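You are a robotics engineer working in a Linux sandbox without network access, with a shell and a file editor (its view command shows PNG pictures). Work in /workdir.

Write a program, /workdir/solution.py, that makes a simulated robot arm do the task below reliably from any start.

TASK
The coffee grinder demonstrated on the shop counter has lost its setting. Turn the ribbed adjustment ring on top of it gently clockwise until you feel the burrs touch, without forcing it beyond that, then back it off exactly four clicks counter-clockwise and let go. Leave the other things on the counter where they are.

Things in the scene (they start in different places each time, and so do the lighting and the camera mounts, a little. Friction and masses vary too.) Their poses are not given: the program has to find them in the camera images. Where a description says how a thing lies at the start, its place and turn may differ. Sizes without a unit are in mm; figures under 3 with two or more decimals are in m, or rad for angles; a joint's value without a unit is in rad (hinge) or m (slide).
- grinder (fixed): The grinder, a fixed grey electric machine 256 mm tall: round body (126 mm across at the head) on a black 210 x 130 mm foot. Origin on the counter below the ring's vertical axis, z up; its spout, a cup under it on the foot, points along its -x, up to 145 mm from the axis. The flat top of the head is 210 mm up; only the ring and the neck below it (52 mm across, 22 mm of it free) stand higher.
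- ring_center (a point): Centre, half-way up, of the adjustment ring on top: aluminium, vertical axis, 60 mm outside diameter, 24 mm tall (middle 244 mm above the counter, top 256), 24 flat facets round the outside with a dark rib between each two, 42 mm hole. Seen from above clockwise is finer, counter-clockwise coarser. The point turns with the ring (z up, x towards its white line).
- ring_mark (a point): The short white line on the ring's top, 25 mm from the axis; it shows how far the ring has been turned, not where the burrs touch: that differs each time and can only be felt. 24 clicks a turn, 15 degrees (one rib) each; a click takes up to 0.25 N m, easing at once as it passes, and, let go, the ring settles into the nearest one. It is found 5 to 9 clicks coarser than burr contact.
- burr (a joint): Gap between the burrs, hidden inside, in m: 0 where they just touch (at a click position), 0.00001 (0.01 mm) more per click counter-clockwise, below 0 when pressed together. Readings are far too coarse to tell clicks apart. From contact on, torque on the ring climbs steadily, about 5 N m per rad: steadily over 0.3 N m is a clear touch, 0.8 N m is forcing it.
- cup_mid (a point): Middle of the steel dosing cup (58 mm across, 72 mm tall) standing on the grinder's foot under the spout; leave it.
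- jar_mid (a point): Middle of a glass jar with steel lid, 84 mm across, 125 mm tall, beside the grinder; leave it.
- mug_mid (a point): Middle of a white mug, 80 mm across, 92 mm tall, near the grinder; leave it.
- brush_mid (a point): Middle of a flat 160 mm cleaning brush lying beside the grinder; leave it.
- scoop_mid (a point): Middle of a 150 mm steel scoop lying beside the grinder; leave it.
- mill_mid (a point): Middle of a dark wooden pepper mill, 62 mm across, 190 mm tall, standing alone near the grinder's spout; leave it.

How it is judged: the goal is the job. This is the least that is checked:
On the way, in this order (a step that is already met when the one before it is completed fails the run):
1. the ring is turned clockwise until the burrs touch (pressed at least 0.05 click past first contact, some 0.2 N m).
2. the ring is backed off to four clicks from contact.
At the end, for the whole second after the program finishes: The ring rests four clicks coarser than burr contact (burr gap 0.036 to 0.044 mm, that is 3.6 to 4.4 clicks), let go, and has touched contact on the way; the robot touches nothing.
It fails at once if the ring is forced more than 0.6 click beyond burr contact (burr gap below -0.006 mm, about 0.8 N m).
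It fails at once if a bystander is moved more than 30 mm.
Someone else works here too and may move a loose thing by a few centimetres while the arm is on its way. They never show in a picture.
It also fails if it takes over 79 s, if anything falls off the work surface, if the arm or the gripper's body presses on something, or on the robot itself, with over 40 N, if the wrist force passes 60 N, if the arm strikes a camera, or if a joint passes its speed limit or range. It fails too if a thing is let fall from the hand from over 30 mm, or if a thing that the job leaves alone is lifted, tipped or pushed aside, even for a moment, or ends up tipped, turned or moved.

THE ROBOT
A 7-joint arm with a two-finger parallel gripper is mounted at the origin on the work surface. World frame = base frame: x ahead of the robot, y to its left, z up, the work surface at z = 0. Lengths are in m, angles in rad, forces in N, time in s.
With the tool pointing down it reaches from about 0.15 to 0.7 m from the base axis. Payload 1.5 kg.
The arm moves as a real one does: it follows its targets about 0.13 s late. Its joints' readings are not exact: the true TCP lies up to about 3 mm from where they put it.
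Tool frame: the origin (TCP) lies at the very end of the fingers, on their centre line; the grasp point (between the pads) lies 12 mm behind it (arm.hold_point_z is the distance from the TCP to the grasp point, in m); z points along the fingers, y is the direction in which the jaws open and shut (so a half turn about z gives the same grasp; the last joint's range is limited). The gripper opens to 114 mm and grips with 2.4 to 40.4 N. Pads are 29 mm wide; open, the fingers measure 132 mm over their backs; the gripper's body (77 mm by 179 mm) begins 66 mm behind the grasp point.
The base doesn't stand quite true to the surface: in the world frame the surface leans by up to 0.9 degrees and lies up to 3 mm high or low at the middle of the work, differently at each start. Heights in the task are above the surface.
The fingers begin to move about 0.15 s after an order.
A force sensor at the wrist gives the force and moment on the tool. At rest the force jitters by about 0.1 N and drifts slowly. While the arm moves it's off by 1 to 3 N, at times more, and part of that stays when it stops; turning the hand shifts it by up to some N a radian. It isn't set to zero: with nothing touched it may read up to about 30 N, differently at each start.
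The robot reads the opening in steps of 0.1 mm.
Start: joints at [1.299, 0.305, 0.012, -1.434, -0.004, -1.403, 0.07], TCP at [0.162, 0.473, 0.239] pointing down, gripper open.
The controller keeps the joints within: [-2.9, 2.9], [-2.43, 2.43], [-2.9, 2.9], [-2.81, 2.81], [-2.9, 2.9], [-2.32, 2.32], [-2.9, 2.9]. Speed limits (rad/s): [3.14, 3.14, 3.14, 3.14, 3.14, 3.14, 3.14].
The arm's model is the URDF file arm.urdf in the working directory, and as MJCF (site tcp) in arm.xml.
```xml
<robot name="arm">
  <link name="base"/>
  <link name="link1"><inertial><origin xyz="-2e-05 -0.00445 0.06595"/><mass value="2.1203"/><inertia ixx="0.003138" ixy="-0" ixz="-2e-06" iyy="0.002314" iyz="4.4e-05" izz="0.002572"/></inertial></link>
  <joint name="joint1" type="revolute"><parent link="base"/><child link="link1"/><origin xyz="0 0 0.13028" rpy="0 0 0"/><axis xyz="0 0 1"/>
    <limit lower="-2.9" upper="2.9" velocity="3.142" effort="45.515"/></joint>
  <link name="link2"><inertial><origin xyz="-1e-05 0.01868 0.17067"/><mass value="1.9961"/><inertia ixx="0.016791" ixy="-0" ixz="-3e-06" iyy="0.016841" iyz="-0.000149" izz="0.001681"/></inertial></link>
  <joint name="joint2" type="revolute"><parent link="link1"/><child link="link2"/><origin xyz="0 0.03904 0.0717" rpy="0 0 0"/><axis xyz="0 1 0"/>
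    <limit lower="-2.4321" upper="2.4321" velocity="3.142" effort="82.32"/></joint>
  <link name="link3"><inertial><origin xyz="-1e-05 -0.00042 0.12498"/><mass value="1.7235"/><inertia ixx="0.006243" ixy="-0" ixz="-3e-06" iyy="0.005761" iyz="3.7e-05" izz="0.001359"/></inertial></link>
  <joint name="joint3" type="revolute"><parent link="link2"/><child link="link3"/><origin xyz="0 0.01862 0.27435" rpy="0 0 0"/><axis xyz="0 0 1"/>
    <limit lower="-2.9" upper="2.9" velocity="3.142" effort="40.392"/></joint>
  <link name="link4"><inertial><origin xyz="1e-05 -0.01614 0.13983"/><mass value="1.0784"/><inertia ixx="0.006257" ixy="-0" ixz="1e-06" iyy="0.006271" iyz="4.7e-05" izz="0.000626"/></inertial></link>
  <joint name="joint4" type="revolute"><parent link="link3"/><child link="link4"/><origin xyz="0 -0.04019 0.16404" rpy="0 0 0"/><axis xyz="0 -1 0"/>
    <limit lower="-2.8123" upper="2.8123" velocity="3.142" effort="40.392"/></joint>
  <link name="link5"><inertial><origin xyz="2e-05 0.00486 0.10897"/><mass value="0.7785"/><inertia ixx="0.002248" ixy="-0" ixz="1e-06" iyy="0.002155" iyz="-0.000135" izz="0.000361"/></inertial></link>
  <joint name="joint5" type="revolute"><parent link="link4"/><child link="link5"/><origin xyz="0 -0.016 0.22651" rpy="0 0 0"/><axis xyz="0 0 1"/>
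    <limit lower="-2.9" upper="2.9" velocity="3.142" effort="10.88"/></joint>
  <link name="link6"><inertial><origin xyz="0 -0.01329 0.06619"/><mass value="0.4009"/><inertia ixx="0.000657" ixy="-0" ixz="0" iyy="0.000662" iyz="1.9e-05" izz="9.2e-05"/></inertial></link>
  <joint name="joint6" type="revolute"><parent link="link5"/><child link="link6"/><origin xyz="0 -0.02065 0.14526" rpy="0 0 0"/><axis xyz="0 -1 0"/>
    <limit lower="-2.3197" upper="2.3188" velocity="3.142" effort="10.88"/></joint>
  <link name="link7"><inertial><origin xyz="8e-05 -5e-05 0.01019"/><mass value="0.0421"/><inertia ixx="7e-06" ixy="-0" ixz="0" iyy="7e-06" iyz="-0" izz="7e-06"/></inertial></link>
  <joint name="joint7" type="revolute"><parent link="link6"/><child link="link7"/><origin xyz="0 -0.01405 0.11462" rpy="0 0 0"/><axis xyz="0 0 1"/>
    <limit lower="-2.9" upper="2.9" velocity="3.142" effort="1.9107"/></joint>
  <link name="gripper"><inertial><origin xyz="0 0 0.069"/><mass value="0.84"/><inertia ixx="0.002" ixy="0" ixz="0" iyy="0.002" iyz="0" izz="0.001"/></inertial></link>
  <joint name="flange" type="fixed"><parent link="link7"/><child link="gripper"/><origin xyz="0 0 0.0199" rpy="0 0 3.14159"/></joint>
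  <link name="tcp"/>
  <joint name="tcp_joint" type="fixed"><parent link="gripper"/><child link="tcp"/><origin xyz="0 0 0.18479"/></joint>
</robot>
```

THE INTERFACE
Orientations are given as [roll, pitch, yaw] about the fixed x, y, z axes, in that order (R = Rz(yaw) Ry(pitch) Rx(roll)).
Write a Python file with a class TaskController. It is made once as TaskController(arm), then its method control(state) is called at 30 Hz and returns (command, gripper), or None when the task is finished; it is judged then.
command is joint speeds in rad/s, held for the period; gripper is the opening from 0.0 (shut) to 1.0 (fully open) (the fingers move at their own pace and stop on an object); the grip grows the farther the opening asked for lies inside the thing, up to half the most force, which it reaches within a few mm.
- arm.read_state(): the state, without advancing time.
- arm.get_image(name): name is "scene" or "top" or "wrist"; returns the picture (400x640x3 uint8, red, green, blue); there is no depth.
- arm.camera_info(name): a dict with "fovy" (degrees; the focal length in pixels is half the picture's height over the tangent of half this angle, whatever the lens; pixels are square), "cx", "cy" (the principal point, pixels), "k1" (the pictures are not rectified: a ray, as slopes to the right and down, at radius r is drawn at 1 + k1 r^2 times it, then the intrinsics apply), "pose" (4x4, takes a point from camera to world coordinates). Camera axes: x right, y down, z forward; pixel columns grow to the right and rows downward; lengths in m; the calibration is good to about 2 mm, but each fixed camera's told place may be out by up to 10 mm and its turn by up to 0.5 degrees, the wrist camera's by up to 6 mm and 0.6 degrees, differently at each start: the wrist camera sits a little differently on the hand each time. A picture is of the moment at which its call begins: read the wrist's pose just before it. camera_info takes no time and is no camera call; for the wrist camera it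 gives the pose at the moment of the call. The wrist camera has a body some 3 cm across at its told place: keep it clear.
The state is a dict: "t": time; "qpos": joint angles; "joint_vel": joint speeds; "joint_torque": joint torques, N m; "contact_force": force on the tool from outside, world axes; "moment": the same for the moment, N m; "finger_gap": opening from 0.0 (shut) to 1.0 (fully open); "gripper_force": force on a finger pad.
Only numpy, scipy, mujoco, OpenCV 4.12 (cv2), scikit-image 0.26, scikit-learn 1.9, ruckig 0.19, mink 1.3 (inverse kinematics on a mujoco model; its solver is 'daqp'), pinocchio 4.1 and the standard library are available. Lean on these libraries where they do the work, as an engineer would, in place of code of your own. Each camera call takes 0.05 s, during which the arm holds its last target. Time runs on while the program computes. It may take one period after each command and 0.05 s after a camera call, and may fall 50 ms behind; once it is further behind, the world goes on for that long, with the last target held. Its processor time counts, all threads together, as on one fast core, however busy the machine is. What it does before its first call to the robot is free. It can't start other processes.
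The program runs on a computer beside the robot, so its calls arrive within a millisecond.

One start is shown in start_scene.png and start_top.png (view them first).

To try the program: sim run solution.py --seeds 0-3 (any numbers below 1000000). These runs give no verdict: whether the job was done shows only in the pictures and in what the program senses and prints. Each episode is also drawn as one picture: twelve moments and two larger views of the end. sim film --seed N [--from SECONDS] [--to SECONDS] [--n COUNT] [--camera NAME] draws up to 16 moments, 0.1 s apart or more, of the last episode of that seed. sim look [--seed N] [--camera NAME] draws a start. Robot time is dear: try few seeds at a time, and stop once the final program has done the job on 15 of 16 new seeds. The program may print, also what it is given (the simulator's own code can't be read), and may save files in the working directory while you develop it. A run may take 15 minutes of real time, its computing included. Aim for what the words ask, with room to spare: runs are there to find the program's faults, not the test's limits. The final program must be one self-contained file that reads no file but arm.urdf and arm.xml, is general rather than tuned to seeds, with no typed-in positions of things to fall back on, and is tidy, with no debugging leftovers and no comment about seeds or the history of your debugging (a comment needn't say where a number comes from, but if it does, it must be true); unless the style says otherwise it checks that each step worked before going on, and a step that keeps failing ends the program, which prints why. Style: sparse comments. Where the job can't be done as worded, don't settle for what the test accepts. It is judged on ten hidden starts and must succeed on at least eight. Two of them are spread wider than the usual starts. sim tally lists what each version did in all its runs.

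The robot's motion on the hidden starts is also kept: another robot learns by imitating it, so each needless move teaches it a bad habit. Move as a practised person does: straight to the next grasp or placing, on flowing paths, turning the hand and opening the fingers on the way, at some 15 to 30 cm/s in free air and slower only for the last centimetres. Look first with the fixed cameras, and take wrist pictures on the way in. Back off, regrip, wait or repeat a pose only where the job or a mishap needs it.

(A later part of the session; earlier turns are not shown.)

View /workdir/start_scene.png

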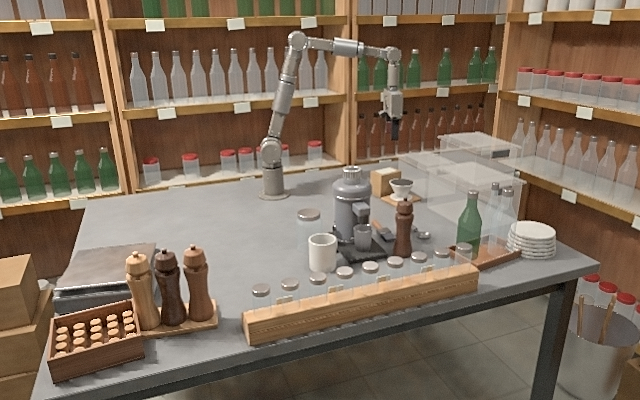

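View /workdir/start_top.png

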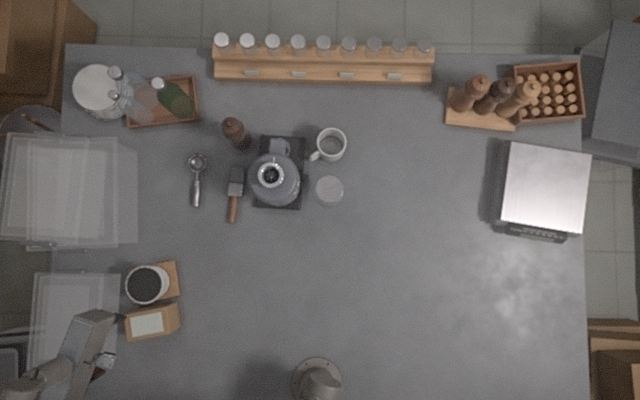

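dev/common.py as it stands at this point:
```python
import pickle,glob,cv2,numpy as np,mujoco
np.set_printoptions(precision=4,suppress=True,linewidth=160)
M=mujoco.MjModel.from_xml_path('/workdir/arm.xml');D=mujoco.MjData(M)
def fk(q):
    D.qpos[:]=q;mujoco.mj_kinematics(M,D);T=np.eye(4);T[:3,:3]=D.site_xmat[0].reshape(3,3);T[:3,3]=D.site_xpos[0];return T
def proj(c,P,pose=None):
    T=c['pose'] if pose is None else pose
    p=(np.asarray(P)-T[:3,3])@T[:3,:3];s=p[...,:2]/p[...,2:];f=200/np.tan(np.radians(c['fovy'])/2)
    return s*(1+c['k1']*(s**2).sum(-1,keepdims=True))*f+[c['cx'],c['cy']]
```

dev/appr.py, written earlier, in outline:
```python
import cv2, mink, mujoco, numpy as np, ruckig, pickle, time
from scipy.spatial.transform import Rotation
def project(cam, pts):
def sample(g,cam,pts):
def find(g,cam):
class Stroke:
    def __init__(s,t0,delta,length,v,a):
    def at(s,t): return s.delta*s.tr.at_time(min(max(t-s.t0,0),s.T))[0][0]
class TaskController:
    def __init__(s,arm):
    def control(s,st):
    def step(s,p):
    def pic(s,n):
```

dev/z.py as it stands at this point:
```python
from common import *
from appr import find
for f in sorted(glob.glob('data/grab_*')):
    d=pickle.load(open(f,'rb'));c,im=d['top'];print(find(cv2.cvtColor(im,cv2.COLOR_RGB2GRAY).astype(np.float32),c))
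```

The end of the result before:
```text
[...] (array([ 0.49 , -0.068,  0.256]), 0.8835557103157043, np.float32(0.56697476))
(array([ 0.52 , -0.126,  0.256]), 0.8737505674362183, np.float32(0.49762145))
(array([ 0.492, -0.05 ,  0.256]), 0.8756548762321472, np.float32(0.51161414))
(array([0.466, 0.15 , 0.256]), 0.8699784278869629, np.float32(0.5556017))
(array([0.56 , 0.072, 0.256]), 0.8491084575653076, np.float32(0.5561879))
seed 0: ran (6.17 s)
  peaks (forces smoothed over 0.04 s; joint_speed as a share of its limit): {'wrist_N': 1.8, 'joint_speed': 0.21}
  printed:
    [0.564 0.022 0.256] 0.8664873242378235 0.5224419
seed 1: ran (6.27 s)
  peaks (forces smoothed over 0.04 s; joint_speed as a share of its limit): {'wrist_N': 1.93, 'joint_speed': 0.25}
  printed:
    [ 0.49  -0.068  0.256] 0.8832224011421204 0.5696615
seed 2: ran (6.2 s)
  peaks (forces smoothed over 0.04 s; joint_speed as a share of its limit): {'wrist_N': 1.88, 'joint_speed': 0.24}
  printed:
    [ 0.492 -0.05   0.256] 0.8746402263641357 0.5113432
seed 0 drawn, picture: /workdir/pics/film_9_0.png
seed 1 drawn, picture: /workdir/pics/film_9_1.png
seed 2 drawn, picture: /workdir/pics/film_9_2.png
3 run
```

```bash
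cd /workdir; cat > dev/z.py <<'E'
from common import *
R=[]
for f in sorted(glob.glob('data/appr_*')):
    log,pics=pickle.load(open(f,'rb'))
    R.append(np.hstack([pics[i][3] for i in (2,3,5)]))
cv2.imwrite('data/a.png',np.vstack(R)[...,::-1])
for i,(st,q,v) in enumerate(log):
    if i%3==0 or 58<i<85: print(i,round(st['t'],3),np.round(v[0],3),st['joint_vel'][0].round(3),(q-st['qpos']),st['contact_force'].round(2),st['moment'].round(3),st['joint_torque'][6].round(3))
E
python3 dev/z.py
```

View /workdir/data/a.png

```text
0 0.0 0.122 -0.001 [ 0.0041 -0.0022 -0.0007 -0.0036 -0.0054  0.0042  0.0043] [ -0.35  -3.15 -12.64] [ 0.106  0.18  -0.049] -0.002
3 0.2 -0.013 0.011 [ 0.0029 -0.0034 -0.0011 -0.0038 -0.0031  0.0034  0.0018] [ -0.58  -3.59 -12.99] [ 0.068  0.157 -0.05 ] 0.063
6 0.3 -0.045 0.014 [-0.0016 -0.0074 -0.0023 -0.0047  0.0012 -0.002  -0.0053] [ -0.43  -3.51 -13.08] [ 0.089  0.195 -0.044] 0.047
9 0.4 -0.092 0.007 [-0.0103 -0.0139 -0.0043 -0.0066  0.004  -0.0106 -0.0167] [ -0.37  -3.11 -13.03] [ 0.118  0.185 -0.051] -0.067
12 0.5 -0.142 -0.062 [-0.0215 -0.022  -0.0086 -0.0065  0.0048 -0.0194 -0.0276] [ -1.81  -2.88 -13.05] [ 0.158  0.313 -0.041] -0.051
15 0.6 -0.19 -0.134 [-0.0287 -0.0299 -0.0125 -0.0051  0.0087 -0.0283 -0.0399] [ -0.82  -2.87 -13.18] [ 0.119  0.203 -0.038] -0.064
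18 0.7 -0.238 -0.184 [-0.035  -0.0362 -0.0182 -0.0049  0.0095 -0.035  -0.0539] [  0.42  -2.51 -12.53] [ 0.103  0.192 -0.043] -0.062
21 0.8 -0.273 -0.223 [-0.0408 -0.0397 -0.0251 -0.0055  0.0098 -0.0384 -0.0679] [ -0.88  -3.07 -11.52] [ 0.127  0.199 -0.039] -0.055
24 0.9 -0.29 -0.259 [-0.0452 -0.0392 -0.0318 -0.0056  0.0095 -0.0385 -0.0796] [  0.    -3.88 -12.23] [ 0.111  0.193 -0.052] -0.064
27 1.0 -0.293 -0.283 [-0.0471 -0.0348 -0.0369 -0.0062  0.0089 -0.0342 -0.087 ] [ -0.45  -2.69 -11.59] [ 0.109  0.185 -0.047] -0.048
30 1.1 -0.297 -0.294 [-0.0479 -0.0286 -0.0406 -0.0094  0.0082 -0.0255 -0.0916] [ -0.15  -3.6  -12.03] [ 0.1    0.178 -0.052] -0.063
33 1.2 -0.304 -0.296 [-0.0486 -0.0222 -0.0437 -0.0142  0.0075 -0.0147 -0.095 ] [ -1.33  -3.43 -12.55] [ 0.085  0.184 -0.044] -0.052
36 1.3 -0.318 -0.303 [-0.0501 -0.0158 -0.046  -0.0177  0.0071 -0.0051 -0.0986] [ -0.25  -4.62 -12.77] [ 0.086  0.168 -0.049] -0.05
39 1.4 -0.341 -0.313 [-0.0526 -0.0094 -0.0471 -0.0171  0.007   0.0007 -0.1024] [  0.46  -4.28 -13.75] [ 0.092  0.173 -0.045] -0.047
42 1.5 -0.373 -0.331 [-0.0565 -0.0029 -0.0469 -0.0125  0.0074  0.0026 -0.106 ] [  0.32  -4.09 -13.46] [ 0.092  0.19  -0.043] -0.062
45 1.6 -0.412 -0.359 [-0.0617  0.0037 -0.0453 -0.0062  0.0083  0.003  -0.1096] [ -0.11  -2.47 -12.98] [ 0.093  0.176 -0.044] -0.061
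48 1.7 -0.459 -0.395 [-0.0681  0.0104 -0.0422  0.0005  0.0097  0.0031 -0.1128] [ -0.22  -3.83 -13.21] [ 0.095  0.18  -0.058] -0.082
51 1.8 -0.513 -0.44 [-0.0759  0.0186 -0.0376  0.0079  0.0115  0.0029 -0.1154] [ -0.6   -3.21 -12.67] [ 0.108  0.177 -0.062] -0.07
54 1.9 -0.571 -0.492 [-0.0844  0.0281 -0.0308  0.0187  0.0137  0.003  -0.1174] [ -0.89  -3.77 -11.26] [ 0.08   0.171 -0.052] -0.061
57 2.0 -0.629 -0.545 [-0.0936  0.0349 -0.0228  0.0266  0.0154  0.0038 -0.1181] [ -1.63  -2.44 -13.08] [ 0.096  0.185 -0.034] -0.068
59 2.067 -0.666 -0.583 [-0.0996  0.0389 -0.0168  0.0309  0.0165  0.0026 -0.1178] [  0.31  -3.92 -13.49] [ 0.1    0.175 -0.038] -0.059
60 2.1 -0.683 -0.604 [-0.1026  0.0407 -0.0136  0.033   0.017   0.002  -0.1173] [  0.05  -3.3  -13.17] [ 0.088  0.184 -0.053] -0.059
61 2.133 -0.699 -0.623 [-0.1054  0.0424 -0.0104  0.035   0.0173  0.0015 -0.1167] [ -0.37  -2.82 -12.97] [ 0.094  0.173 -0.052] -0.051
62 2.167 -0.714 -0.64 [-0.1081  0.044  -0.0071  0.0371  0.0177  0.001  -0.116 ] [ -0.71  -3.04 -12.41] [ 0.092  0.181 -0.057] -0.054
63 2.2 -0.728 -0.659 [-0.1107  0.0456 -0.0037  0.0391  0.0179  0.0006 -0.115 ] [ -0.75  -2.47 -13.29] [ 0.095  0.181 -0.059] -0.068
64 2.233 -0.74 -0.671 [-0.1131  0.0471 -0.0004  0.0412  0.018   0.0001 -0.1138] [ -0.81  -2.53 -13.15] [ 0.081  0.178 -0.037] -0.071
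65 2.267 -0.751 -0.695 [-0.1154  0.0485  0.003   0.0432  0.0181 -0.0004 -0.1125] [  0.53  -3.68 -12.85] [ 0.097  0.173 -0.04 ] -0.063
66 2.3 -0.76 -0.705 [-0.1174  0.0499  0.0063  0.0453  0.0181 -0.001  -0.111 ] [  0.52  -3.38 -12.56] [ 0.091  0.182 -0.053] -0.066
67 2.333 -0.768 -0.719 [-0.1192  0.0511  0.0096  0.0473  0.0179 -0.0016 -0.1094] [ -0.    -2.94 -13.01] [ 0.088  0.183 -0.048] -0.052
68 2.367 -0.775 -0.728 [-0.1209  0.0523  0.0131  0.0493  0.0174 -0.0023 -0.1075] [ -0.88  -2.57 -12.46] [ 0.102  0.194 -0.038] -0.05
69 2.4 -0.779 -0.746 [-0.1224  0.0534  0.0173  0.0514  0.0169 -0.0031 -0.1055] [ -1.36  -2.6  -12.34] [ 0.125  0.189 -0.038] -0.063
70 2.433 -0.778 -0.757 [-0.1233  0.0545  0.0214  0.0534  0.0172 -0.004  -0.1032] [ -1.12  -3.51 -12.6 ] [ 0.084  0.172 -0.05 ] -0.061
71 2.467 -0.77 -0.768 [-0.1234  0.0554  0.025   0.0552  0.0167 -0.0045 -0.1005] [ -0.61  -3.97 -13.18] [ 0.085  0.188 -0.051] -0.063
72 2.5 -0.755 -0.766 [-0.123   0.0559  0.028   0.0567  0.016  -0.0052 -0.0974] [ -0.47  -3.73 -12.8 ] [ 0.088  0.186 -0.051] -0.05
73 2.533 -0.733 -0.762 [-0.1219  0.0562  0.0307  0.0579  0.0151 -0.0059 -0.0936] [ -0.41  -3.35 -12.33] [ 0.091  0.176 -0.035] -0.059
74 2.567 -0.704 -0.766 [-0.1199  0.0561  0.0328  0.0587  0.0141 -0.0064 -0.0891] [ -0.36  -3.69 -11.83] [ 0.097  0.179 -0.04 ] -0.064
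75 2.6 -0.668 -0.757 [-0.1167  0.0555  0.0345  0.0589  0.0131 -0.007  -0.0844] [ -0.03  -3.51 -12.2 ] [ 0.094  0.17  -0.052] -0.052
76 2.633 -0.627 -0.743 [-0.1126  0.0546  0.0358  0.0586  0.0122 -0.0074 -0.0791] [ -0.23  -4.4  -12.42] [ 0.082  0.185 -0.051] -0.068
77 2.717 -0.582 -0.544 [-0.0738  0.0417  0.0293  0.044   0.0091 -0.0082 -0.0526] [  1.06  -2.82 -13.63] [ 0.098  0.028 -0.052] -0.052
78 2.75 -0.536 -0.476 [-0.0753  0.0431  0.0328  0.0467  0.0126 -0.0069 -0.0547] [ -0.34  -4.52 -13.72] [-0.101  0.173 -0.039] -0.053
79 2.783 -0.491 -0.483 [-0.0757  0.0442  0.0339  0.0476  0.0094 -0.002  -0.0562] [ -0.46  -3.68 -13.23] [ 0.034  0.194 -0.044] -0.071
80 2.817 -0.446 -0.412 [-0.0757  0.0442  0.0339  0.0481  0.0072  0.     -0.0569] [ -2.77  -3.63 -13.83] [ 0.137  0.308 -0.063] -0.056
81 2.85 -0.402 -0.439 [-0.0749  0.0431  0.0335  0.047   0.0075 -0.0028 -0.0555] [ -1.03  -3.28 -12.77] [ 0.055  0.161 -0.06 ] -0.07
82 2.883 -0.358 -0.476 [-0.0715  0.0416  0.0318  0.0451  0.0051 -0.0054 -0.0503] [ -1.13  -1.54 -12.88] [ 0.196  0.168 -0.046] -0.046
83 2.917 -0.314 -0.468 [-0.0662  0.0394  0.0304  0.0426  0.0054 -0.0078 -0.0446] [  0.36  -2.58 -12.97] [ 0.115  0.102 -0.027] -0.051
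84 2.95 -0.27 -0.466 [-0.0596  0.037   0.0291  0.0393  0.0058 -0.0064 -0.0387] [ -0.29  -4.23 -12.34] [ 0.051  0.158 -0.038] -0.06
87 3.1 -0.137 -0.206 [-0.0244  0.0242  0.0198  0.0196  0.0062  0.0015 -0.02  ] [ -0.45  -4.81 -12.75] [-0.031  0.213 -0.057] -0.073
90 3.2 -0.03 -0.113 [-0.0161  0.0178  0.012   0.0039  0.0044  0.0149 -0.0138] [ -0.56  -3.65 -12.29] [ 0.088  0.174 -0.047] -0.055
93 3.3 0.024 -0.06 [-0.0067  0.0112  0.0048 -0.0144  0.0049  0.02   -0.0081] [  0.03  -4.1  -12.62] [ 0.081  0.175 -0.038] -0.069
96 3.4 0.03 -0.009 [-0.0006  0.0081  0.0007 -0.031   0.006   0.0287 -0.0056] [  0.15  -3.52 -11.9 ] [ 0.098  0.155 -0.032] -0.056
99 3.55 0.026 0.001 [ 0.0023  0.0062 -0.0016 -0.0288  0.0059  0.0284 -0.0042] [  0.01  -3.45 -12.37] [ 0.092  0.185 -0.051] -0.054
102 3.65 0.022 0.016 [ 0.0038  0.0065 -0.0024 -0.0324  0.0061  0.0333 -0.0042] [ -0.29  -3.95 -12.51] [ 0.1    0.175 -0.046] -0.048
105 3.75 0.015 0.021 [ 0.0036  0.0067 -0.0013 -0.0304  0.0061  0.0328 -0.0041] [ -0.86  -3.24 -11.96] [ 0.096  0.177 -0.05 ] -0.061
108 3.85 0.008 0.017 [ 0.0025  0.0064  0.0002 -0.0242  0.0058  0.0272 -0.0037] [ -0.65  -3.23 -11.65] [ 0.088  0.184 -0.045] -0.074
111 3.95 0.003 0.014 [ 0.0012  0.0057  0.0014 -0.0149  0.0053  0.0178 -0.0031] [ -0.02  -3.21 -12.38] [ 0.093  0.179 -0.066] -0.078
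114 4.05 0.0 0.007 [ 0.0002  0.005   0.0021 -0.0067  0.005   0.0091 -0.0027] [  0.45  -3.99 -12.97] [ 0.095  0.18  -0.056] -0.055
117 4.15 0.0 0.005 [-0.0004  0.0047  0.0025 -0.0022  0.0048  0.0041 -0.0024] [ -0.4   -3.48 -12.44] [ 0.093  0.182 -0.055] -0.075
120 4.25 -0.0 0.003 [-0.0007  0.0047  0.0027 -0.0008  0.0048  0.0024 -0.0023] [ -0.34  -3.55 -12.51] [ 0.09   0.164 -0.048] -0.058
123 4.35 0.0 -0.003 [-0.0008  0.0047  0.0027 -0.0004  0.0048  0.002  -0.0023] [ -0.23  -3.53 -12.31] [ 0.093  0.175 -0.045] -0.062
126 4.45 -0.0 0.002 [-0.0008  0.0047  0.0028 -0.0003  0.0048  0.0019 -0.0023] [ -0.09  -3.5  -12.13] [ 0.094  0.169 -0.046] -0.062
129 4.55 0.0 -0.001 [-0.0008  0.0047  0.0028 -0.0002  0.0048  0.0019 -0.0023] [  0.09  -3.51 -12.27] [ 0.089  0.176 -0.036] -0.057
132 4.65 -0.0 0.001 [-0.0008  0.0047  0.0028 -0.0002  0.0048  0.0019 -0.0023] [  0.15  -3.59 -12.32] [ 0.093  0.172 -0.043] -0.058
135 4.75 0.0 -0.001 [-0.0008  0.0047  0.0028 -0.0002  0.0048  0.0019 -0.0023] [ -0.28  -3.39 -12.24] [ 0.095  0.174 -0.059] -0.049
```

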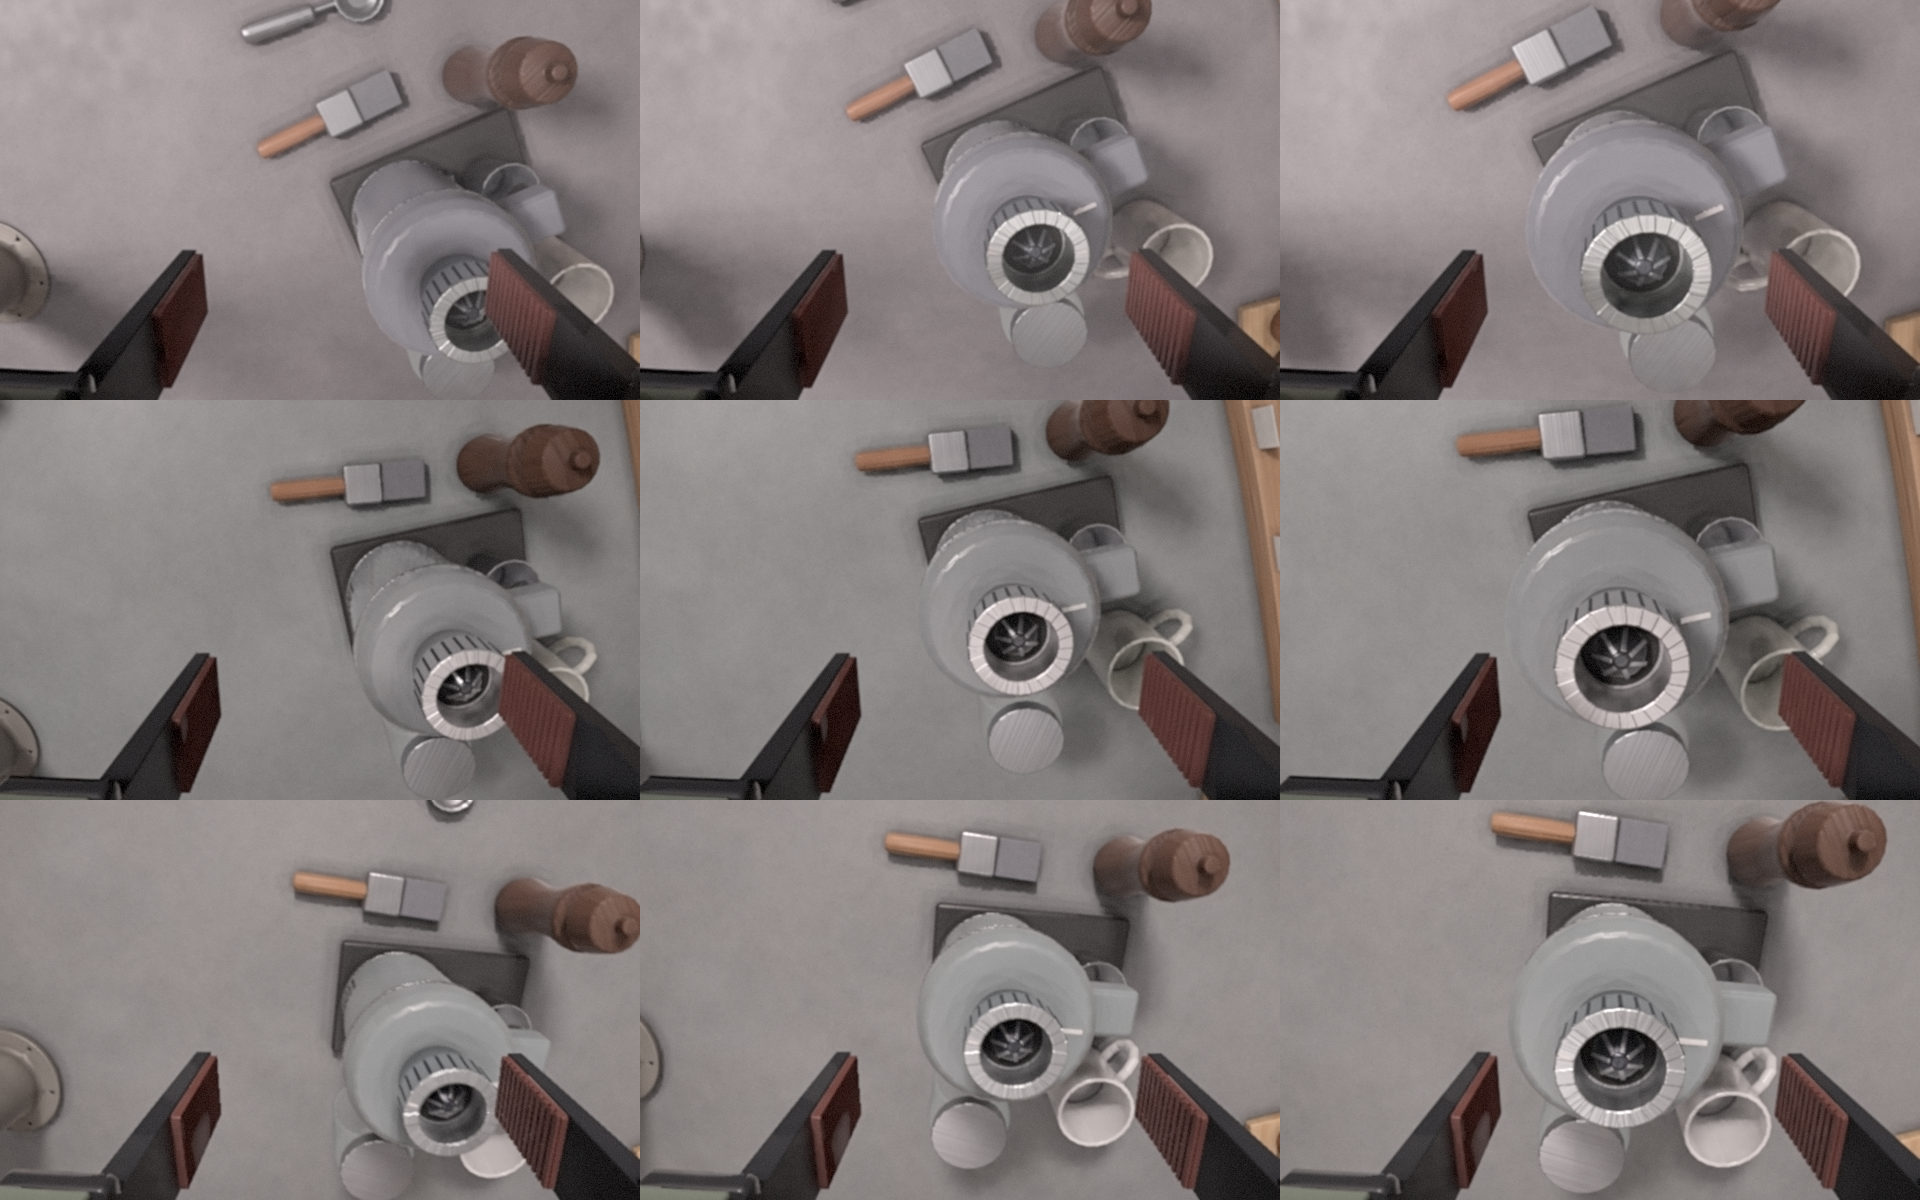

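```bash
cd /workdir; cat > dev/vis.py <<'E'
from common import *
from scipy.optimize import least_squares
from scipy.spatial.transform import Rotation
from appr import project,sample
def edges(g,cam,pts,normals,reach):
    """strongest dark->bright step along normals; returns pixel, pixel normal, strength"""
    uv=project(cam,pts); n=project(cam,pts+1e-4*normals)-uv; n/=np.linalg.norm(n,axis=1,keepdims=True)
    s=np.arange(-reach,reach+.1,.25)
    at=(uv[:,None]+s[:,None]*n[:,None]).astype(np.float32)
    prof=cv2.remap(g,at[...,0],at[...,1],cv2.INTER_LINEAR,borderMode=cv2.BORDER_REPLICATE)
    d=np.gradient(cv2.GaussianBlur(prof,(17,1),3),axis=1)
    return uv+s[d.argmax(1),None]*n,n,d.max(1)*4
def outline(w=.0132,W=.0145,zp=0,zf=0):
    P=[];T=[];N=[]
    for s in(-1,1):
        for x in np.linspace(-.01,.01,10): P.append([x,s*.057,zp]);N.append([0,-s,0]);T.append([1,0,0])
        for z in np.linspace(-.025,-.004,8): P.append([-w,s*.057,z]);N.append([-1,0,0]);T.append([0,0,1])
        for y in np.linspace(.0612,.0635,4): P.append([W,s*y,zf]);N.append([1,0,0]);T.append([0,1,0])
    return np.array(P),np.array(N,float),np.array(T,float)
if __name__=='__main__':
  ims=[]
  for f in sorted(glob.glob('data/grab_*')):
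    d=pickle.load(open(f,'rb'));c,im=d['wrist'];X=np.linalg.inv(fk(d['st']['qpos']))@c['pose']
    ims.append((dict(c,pose=X),im))
  def moved(c,p):
    X=c['pose'].copy();X[:3,3]+=p[:3];X[:3,:3]=X[:3,:3]@Rotation.from_rotvec([0,0,p[3]]).as_matrix();return dict(c,pose=X)
  def pn(c,P,T,N):
    uv=project(c,P);t=project(c,P+1e-4*T)-uv;n=t[:,::-1]*[1,-1];return n/np.linalg.norm(n,axis=1,keepdims=True)
  P,N,T=outline(); obs=[];ps=[]
  for c,im in ims:
    g=im[...,1].astype(np.float32);p=np.zeros(4)
    for reach in(20,8,3):
        cc=moved(c,p);uv,_,st=edges(g,cc,P,N,reach);n=pn(cc,P,T,N)
        r=least_squares(lambda p:((project(moved(c,p),P)-uv)*n).sum(1),p,loss='soft_l1',f_scale=.5,x_scale=.001);p=r.x
    print(p*1000,np.abs(r.fun).mean(),st.min());obs.append((uv,n));ps.append(p)
  print(r.fun.round(1))
  def res(x):
    P,_,_=outline(x[0],x[1],x[2],x[2]);return np.concatenate([((project(moved(c,x[3+4*i:7+4*i]),P)-obs[i][0])*obs[i][1]).sum(1) for i,(c,_) in enumerate(ims)]+[[x[2]*1e4,(x[1]-.0145)*1e4]])
  r=least_squares(res,np.r_[.0132,.0145,0,np.ravel(ps)],x_scale=.001);print(r.x[:3]*1e3,r.x[3:].reshape(-1,4)*1e3,np.abs(r.fun).mean());print(r.fun[:44].round(1))
E
python3 dev/vis.py
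```

```text
[ 2.392  -2.1643  3.0847  6.3918] 0.19621098256448155 7.400337
[1.4833 3.5373 2.3802 4.1437] 0.21325183155370048 13.809128
[-1.142  -0.9323  3.9726  1.9846] 0.19799271208176403 9.632858
[ 3.5187 -2.2314  0.6816 -6.1829] 0.22247668456352657 6.4295197
[-1.8443 -0.5587 -3.2174  6.8142] 0.1892760768459258 11.554047
[-4.9971 -2.4036 -1.0652 -5.8482] 0.20447937806725405 8.890793
[-0.  -0.  -0.  -0.  -0.   0.2 -0.  -0.   0.2 -0.   0.1  0.5 -0.3 -0.1 -0.1  0.4 -0.4 -0.3  0.2  0.2 -0.1 -0.1 -0.1  0.1 -0.1  0.1  0.1  0.1  0.1  0.1 -0.1
  0.1 -0.5  0.   0.9 -0.5 -0.5  0.   0.5 -0.9 -0.2 -0.2 -0.2 -0.2]
[13.0805 14.5     0.    ] [[ 2.4284 -2.1682  3.05    6.5124]
 [ 1.5311  3.5337  2.343   4.0892]
 [-1.1082 -0.9378  3.9445  2.0121]
 [ 3.5731 -2.2419  0.6298 -6.4954]
 [-1.7974 -0.565  -3.2556  6.7145]
 [-4.9323 -2.4109 -1.1222 -6.0141]] 0.20569559947596738
[-0.1 -0.3 -0.1 -0.1 -0.1 -0.1 -0.3 -0.1 -0.1  0.2  0.3  0.4  0.2  0.   0.   0.2 -0.1 -0.2 -0.1 -0.3 -0.1 -0.1 -0.2 -0.5  0.  -0.2  0.   0.  -0.2  0.   0.
  0.  -0.5 -0.5  0.5  0.9 -0.3  0.2  0.2  0.5  0.2  0.2  0.2  0.2]
```

```bash
cd /workdir; cat > dev/vis2.py <<'E'
from vis import *
import time
def moved(c,p):
    X=c['pose'].copy();X[:3,3]+=p[:3];X[:3,:3]=X[:3,:3]@Rotation.from_rotvec([0,0,p[3]]).as_matrix();return dict(c,pose=X)
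def pn(c,P,T,N):
    uv=project(c,P);t=project(c,P+1e-4*T)-uv;n=t[:,::-1]*[1,-1];return n/np.linalg.norm(n,axis=1,keepdims=True)
def calib(c,g):
    P,N,T=outline(.0131);p=np.zeros(4)
    for reach in(20,8,3):
        cc=moved(c,p);uv,_,st=edges(g,cc,P,N,reach);n=pn(cc,P,T,N)
        p=least_squares(lambda p:((project(moved(c,p),P)-uv)*n).sum(1),p,loss='soft_l1',f_scale=.5,x_scale=.001).x
    return moved(c,p),p
def coarse(g,cam,c0):
    step=.001;k=np.arange(-65,66)*step
    x,y=np.meshgrid(c0[0]+k,c0[1]+k,indexing='ij');pts=np.dstack([x,y,np.full_like(x,c0[2])])
    r=np.hypot(*np.mgrid[-35:36,-35:36])*step
    t=np.where(r<.021,0,np.where(r<.03,1,.55)).astype(np.float32)
    sc=cv2.matchTemplate(sample(g,cam,pts),cv2.GaussianBlur(t,(0,0),1),cv2.TM_CCOEFF_NORMED)
    _,best,_,(j,i)=cv2.minMaxLoc(sc);return pts[i+35,j+35],best
A=np.linspace(0,2*np.pi,96,endpoint=False);U=np.c_[np.cos(A),np.sin(A),0*A]
def fit(g,cam,c):
    P=np.r_[U*.021,U*.030];N=np.r_[U,-U]
    for reach in(5,2.5):
        uv,n,st=edges(g,cam,P+c,N,reach)
        w=np.clip(st/15,0,1)
        r=least_squares(lambda c:w*((project(cam,P+c)-uv)*n).sum(1),c,loss='cauchy',f_scale=.5,x_scale=.001);c=r.x
    return c,r.fun,uv
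def ribs(g,cam,c):
    d=cam['pose'][:3,3]-c;a=np.arctan2(d[1],d[0])+np.radians(np.arange(-45,45,.5))
    z=np.linspace(-.02,-.005,12)[:,None]
    pts=c+np.dstack(np.broadcast_arrays(.0305*np.cos(a),.0305*np.sin(a),z))
    p=np.log(sample(g,cam,pts).mean(0));p-=p.mean();w=np.hanning(len(a))
    h=-(w*p*np.exp(24j*a)).sum()/w.sum()
    a=np.radians(np.arange(0,360,.5));r=np.linspace(.023,.029,8)[:,None]
    pts=c+np.dstack(np.broadcast_arrays(r*np.cos(a),r*np.sin(a),0*r));p=np.log(sample(g,cam,pts).mean(0))
    h2=-(p*np.exp(24j*a)).mean()
    return np.degrees(np.angle(h)/24).round(2),abs(h).round(3),np.degrees(np.angle(h2)/24).round(2),abs(h2).round(3)
if __name__=='__main__':
  from appr import find
  R=[]
  gray=lambda im:cv2.cvtColor(im,cv2.COLOR_RGB2GRAY).astype(np.float32)
  for f in sorted(glob.glob('data/appr_*')):
    log,pics=pickle.load(open(f,'rb'))
    _,st,c,im=pics[0];t=time.process_time();X=np.linalg.inv(fk(st['qpos']))@c['pose'];cam,p=calib(dict(c,pose=X),gray(im));print('cal',p*1e3,time.process_time()-t)
    c0=find(gray(pics[1][3]),pics[1][2])[0];print(c0);row=[]
    for _,st,c,im in pics[2:]:
        t=time.process_time()
        cc=dict(cam,pose=fk(st['qpos'])@cam['pose']);g=gray(im);c1,b=coarse(g,cc,c0);c2,res,uv=fit(g,cc,c1)
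        print(c1,round(b,2),c2*1000,np.median(abs(res)).round(2),res[:96].mean().round(2),res[96:].mean().round(2),*ribs(g,cc,c2),time.process_time()-t)
        u=project(cc,c2).astype(int);big=cv2.resize(im,None,fx=3,fy=3,interpolation=cv2.INTER_CUBIC)
        for p in uv: cv2.circle(big,tuple(((p+.5)*3).astype(int)),1,(255,0,0),-1)
        row.append(cv2.getRectSubPix(big,(480,480),(float(u[0]*3),float(u[1]*3-15))))
    R.append(np.hstack(row))
  cv2.imwrite('data/a.png',np.vstack(R)[...,::-1])
E
python3 dev/vis2.py
```

View /workdir/data/a.png

```text
cal [1.5042 3.3958 2.3866 3.7736] 0.013498594999999947
[ 0.49  -0.068  0.256]
[ 0.497 -0.08   0.256] 0.59 [497.962  -84.4653 250.1351] 0.3 -0.08 -0.14 5.1 0.098 2.98 0.008 0.011573223999999938
[ 0.497 -0.081  0.256] 0.88 [497.8173 -83.7606 249.2613] 0.42 -0.41 -0.28 4.97 0.064 3.8 0.012 0.01274071699999979
[ 0.497 -0.081  0.256] 0.86 [497.5882 -83.4034 249.4505] 0.4 -0.46 -0.31 4.56 0.051 3.57 0.012 0.011480206999999965
[ 0.497 -0.081  0.256] 0.84 [497.5995 -83.0096 250.5933] 0.37 -0.41 -0.29 4.42 0.064 3.99 0.012 0.010166882000000044
cal [ 2.4629 -2.166   3.0028  6.3076] 0.010955724
[0.564 0.022 0.256]
[0.557 0.02  0.256] 0.59 [557.8249  16.674  251.0789] 0.28 -0.09 -0.0 -5.87 0.145 6.7 0.007 0.013871801000000072
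[0.557 0.02  0.256] 0.84 [557.5748  17.6618 250.8725] 0.42 -0.38 -0.18 -5.78 0.106 -6.87 0.012 0.011835352999999937
[0.557 0.02  0.256] 0.85 [557.4632  18.274  251.6416] 0.4 -0.36 -0.29 -5.94 0.094 -6.85 0.013 0.010376630000000109
[0.558 0.02  0.256] 0.82 [557.569   18.419  252.2967] 0.48 -0.37 -0.41 -6.24 0.113 -6.84 0.014 0.010247878000000155
cal [ 3.509  -2.1948  0.6844 -6.0146] 0.009081365000000119
[ 0.492 -0.05   0.256]
[ 0.483 -0.05   0.256] 0.68 [483.692  -56.3751 247.7187] 0.3 0.26 0.1 -4.18 0.124 4.99 0.007 0.014135690000000034
[ 0.484 -0.051  0.256] 0.82 [483.1804 -55.5546 246.9751] 0.3 -0.08 0.02 -3.88 0.092 -6.35 0.004 0.012978804999999927
[ 0.484 -0.051  0.256] 0.82 [482.6788 -54.6719 246.6116] 0.31 -0.29 -0.17 -3.97 0.08 -5.72 0.008 0.009608488999999887
[ 0.484 -0.05   0.256] 0.8 [482.6459 -54.3859 247.5982] 0.4 -0.45 -0.22 -3.77 0.097 -5.41 0.009 0.00892851699999997
```

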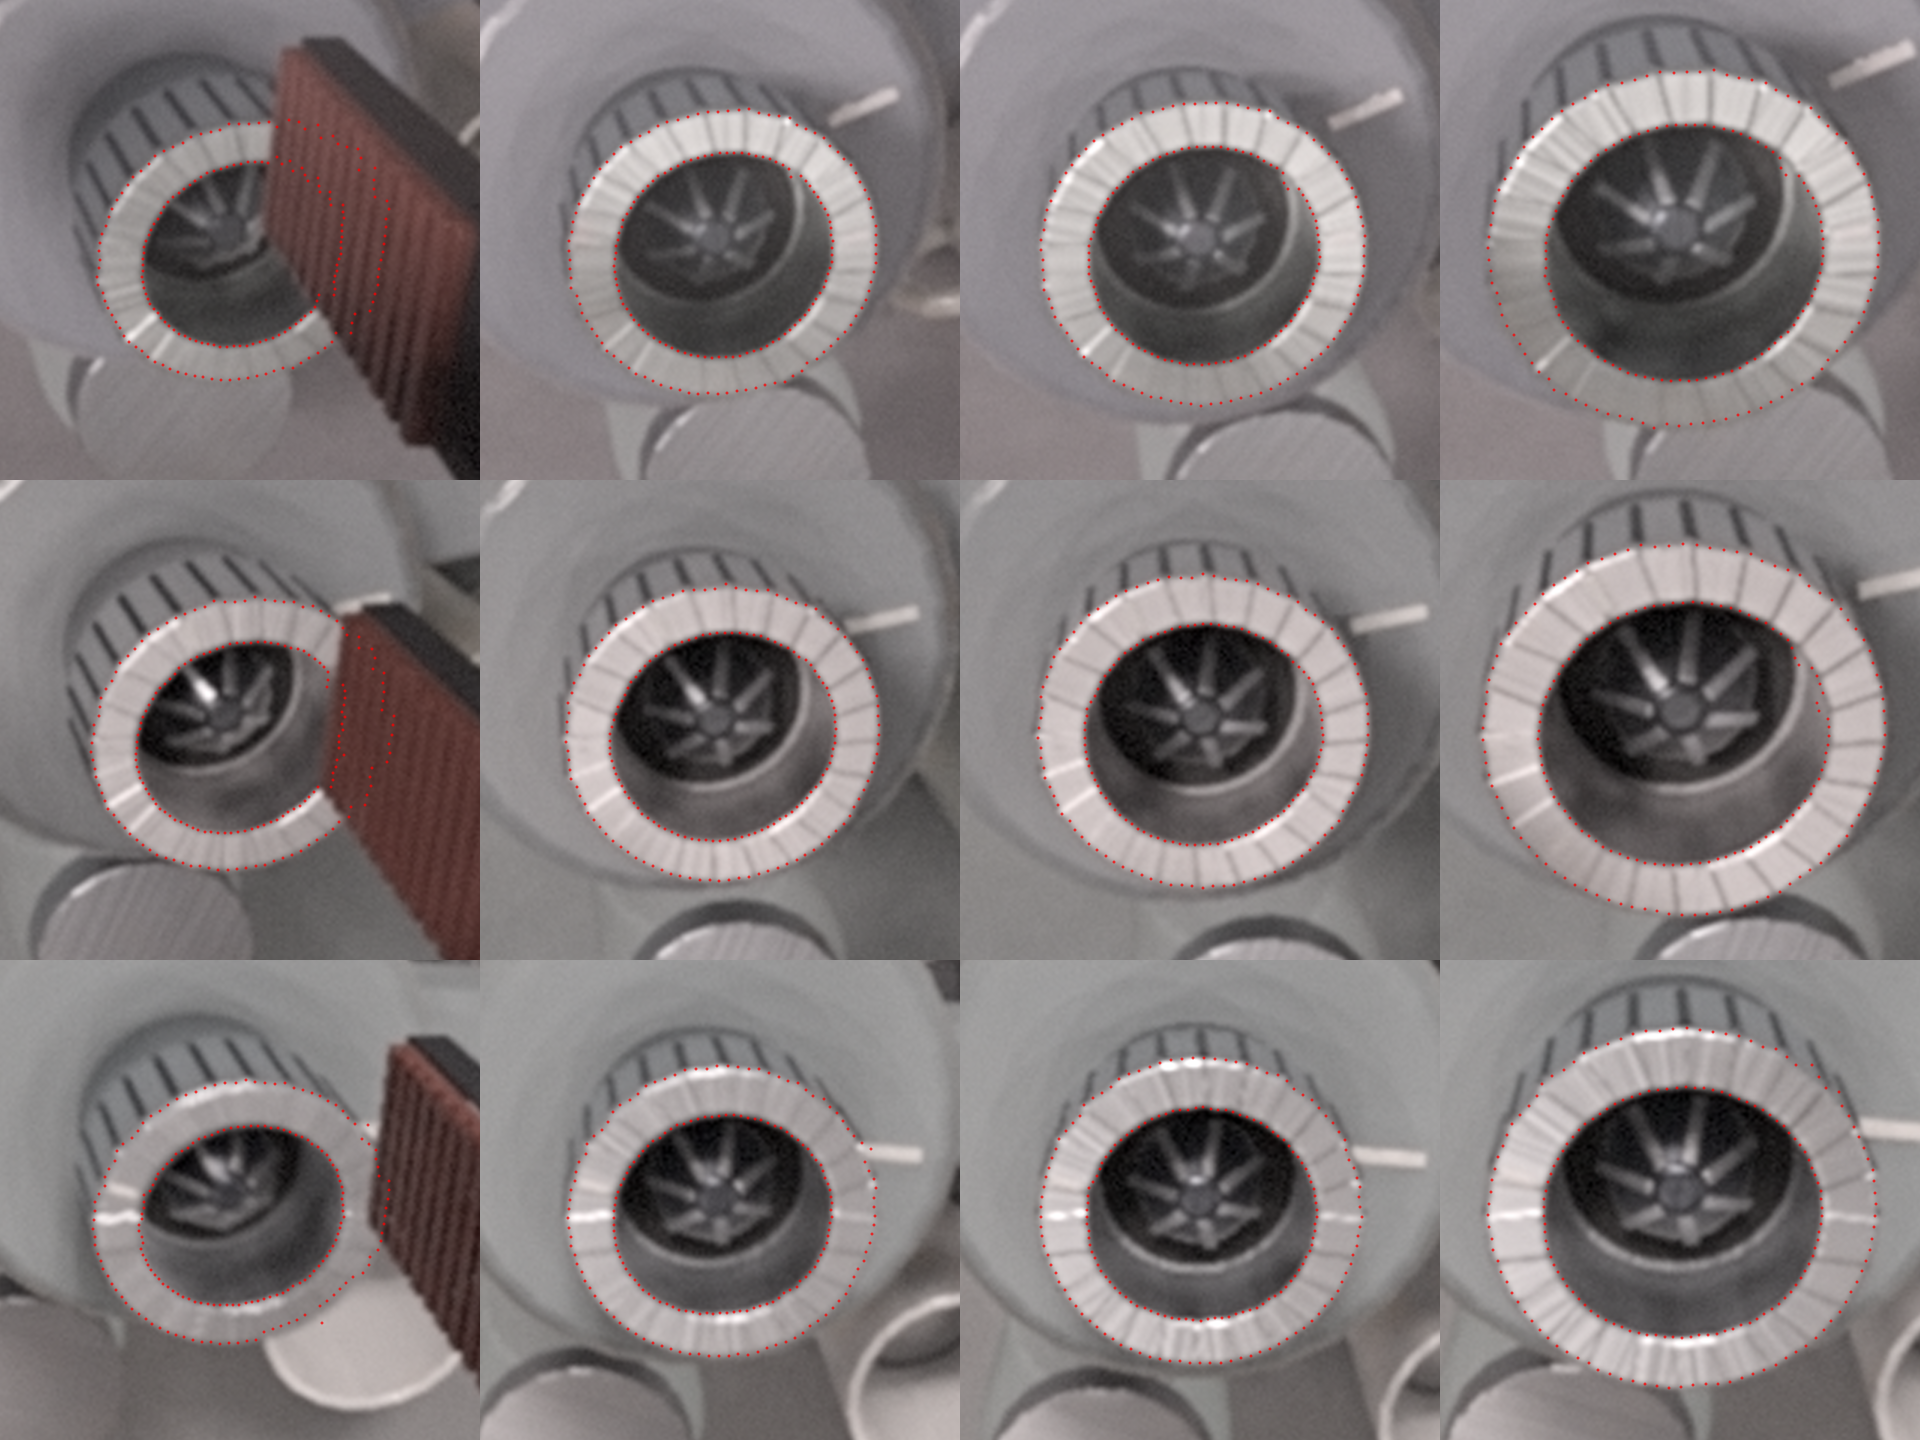

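```bash
cd /workdir; cat > dev/z.py <<'E'
from vis2 import *
from appr import find
gray=lambda im:cv2.cvtColor(im,cv2.COLOR_RGB2GRAY).astype(np.float32)
for f in sorted(glob.glob('data/appr_*')):
    log,pics=pickle.load(open(f,'rb'))
    _,st,c,im=pics[0];X=np.linalg.inv(fk(st['qpos']))@c['pose'];cam,p=calib(dict(c,pose=X),gray(im))
    c0=find(gray(pics[1][3]),pics[1][2])[0];O=[]
    for _,st,c,im in pics[3:]:
        cc=dict(cam,pose=fk(st['qpos'])@cam['pose']);g=gray(im);c2,res,uv=fit(g,cc,coarse(g,cc,c0)[0])
        O.append((cc,*edges(g,cc,np.r_[U*.021,U*.030]+c2,np.r_[U,-U],2.5)))
    r=least_squares(lambda x:np.concatenate([((project(cc,np.r_[U*x[3],U*x[4]]+x[:3])-uv)*n).sum(1)*np.clip(s/15,0,1) for cc,uv,n,s in O]),np.r_[c2,.021,.03],loss='cauchy',f_scale=.5,x_scale=.001)
    print(r.x*1e3,np.median(abs(r.fun)))
E
python3 dev/z.py
```

```text
[497.809  -82.8037 250.9894  21.1784  29.6175] 0.2943747122768272
[557.6374  18.2103 252.0286  21.2355  29.7447] 0.36879179779135723
[482.9853 -53.0676 251.1377  20.8308  29.2453] 0.3463659597498951
```

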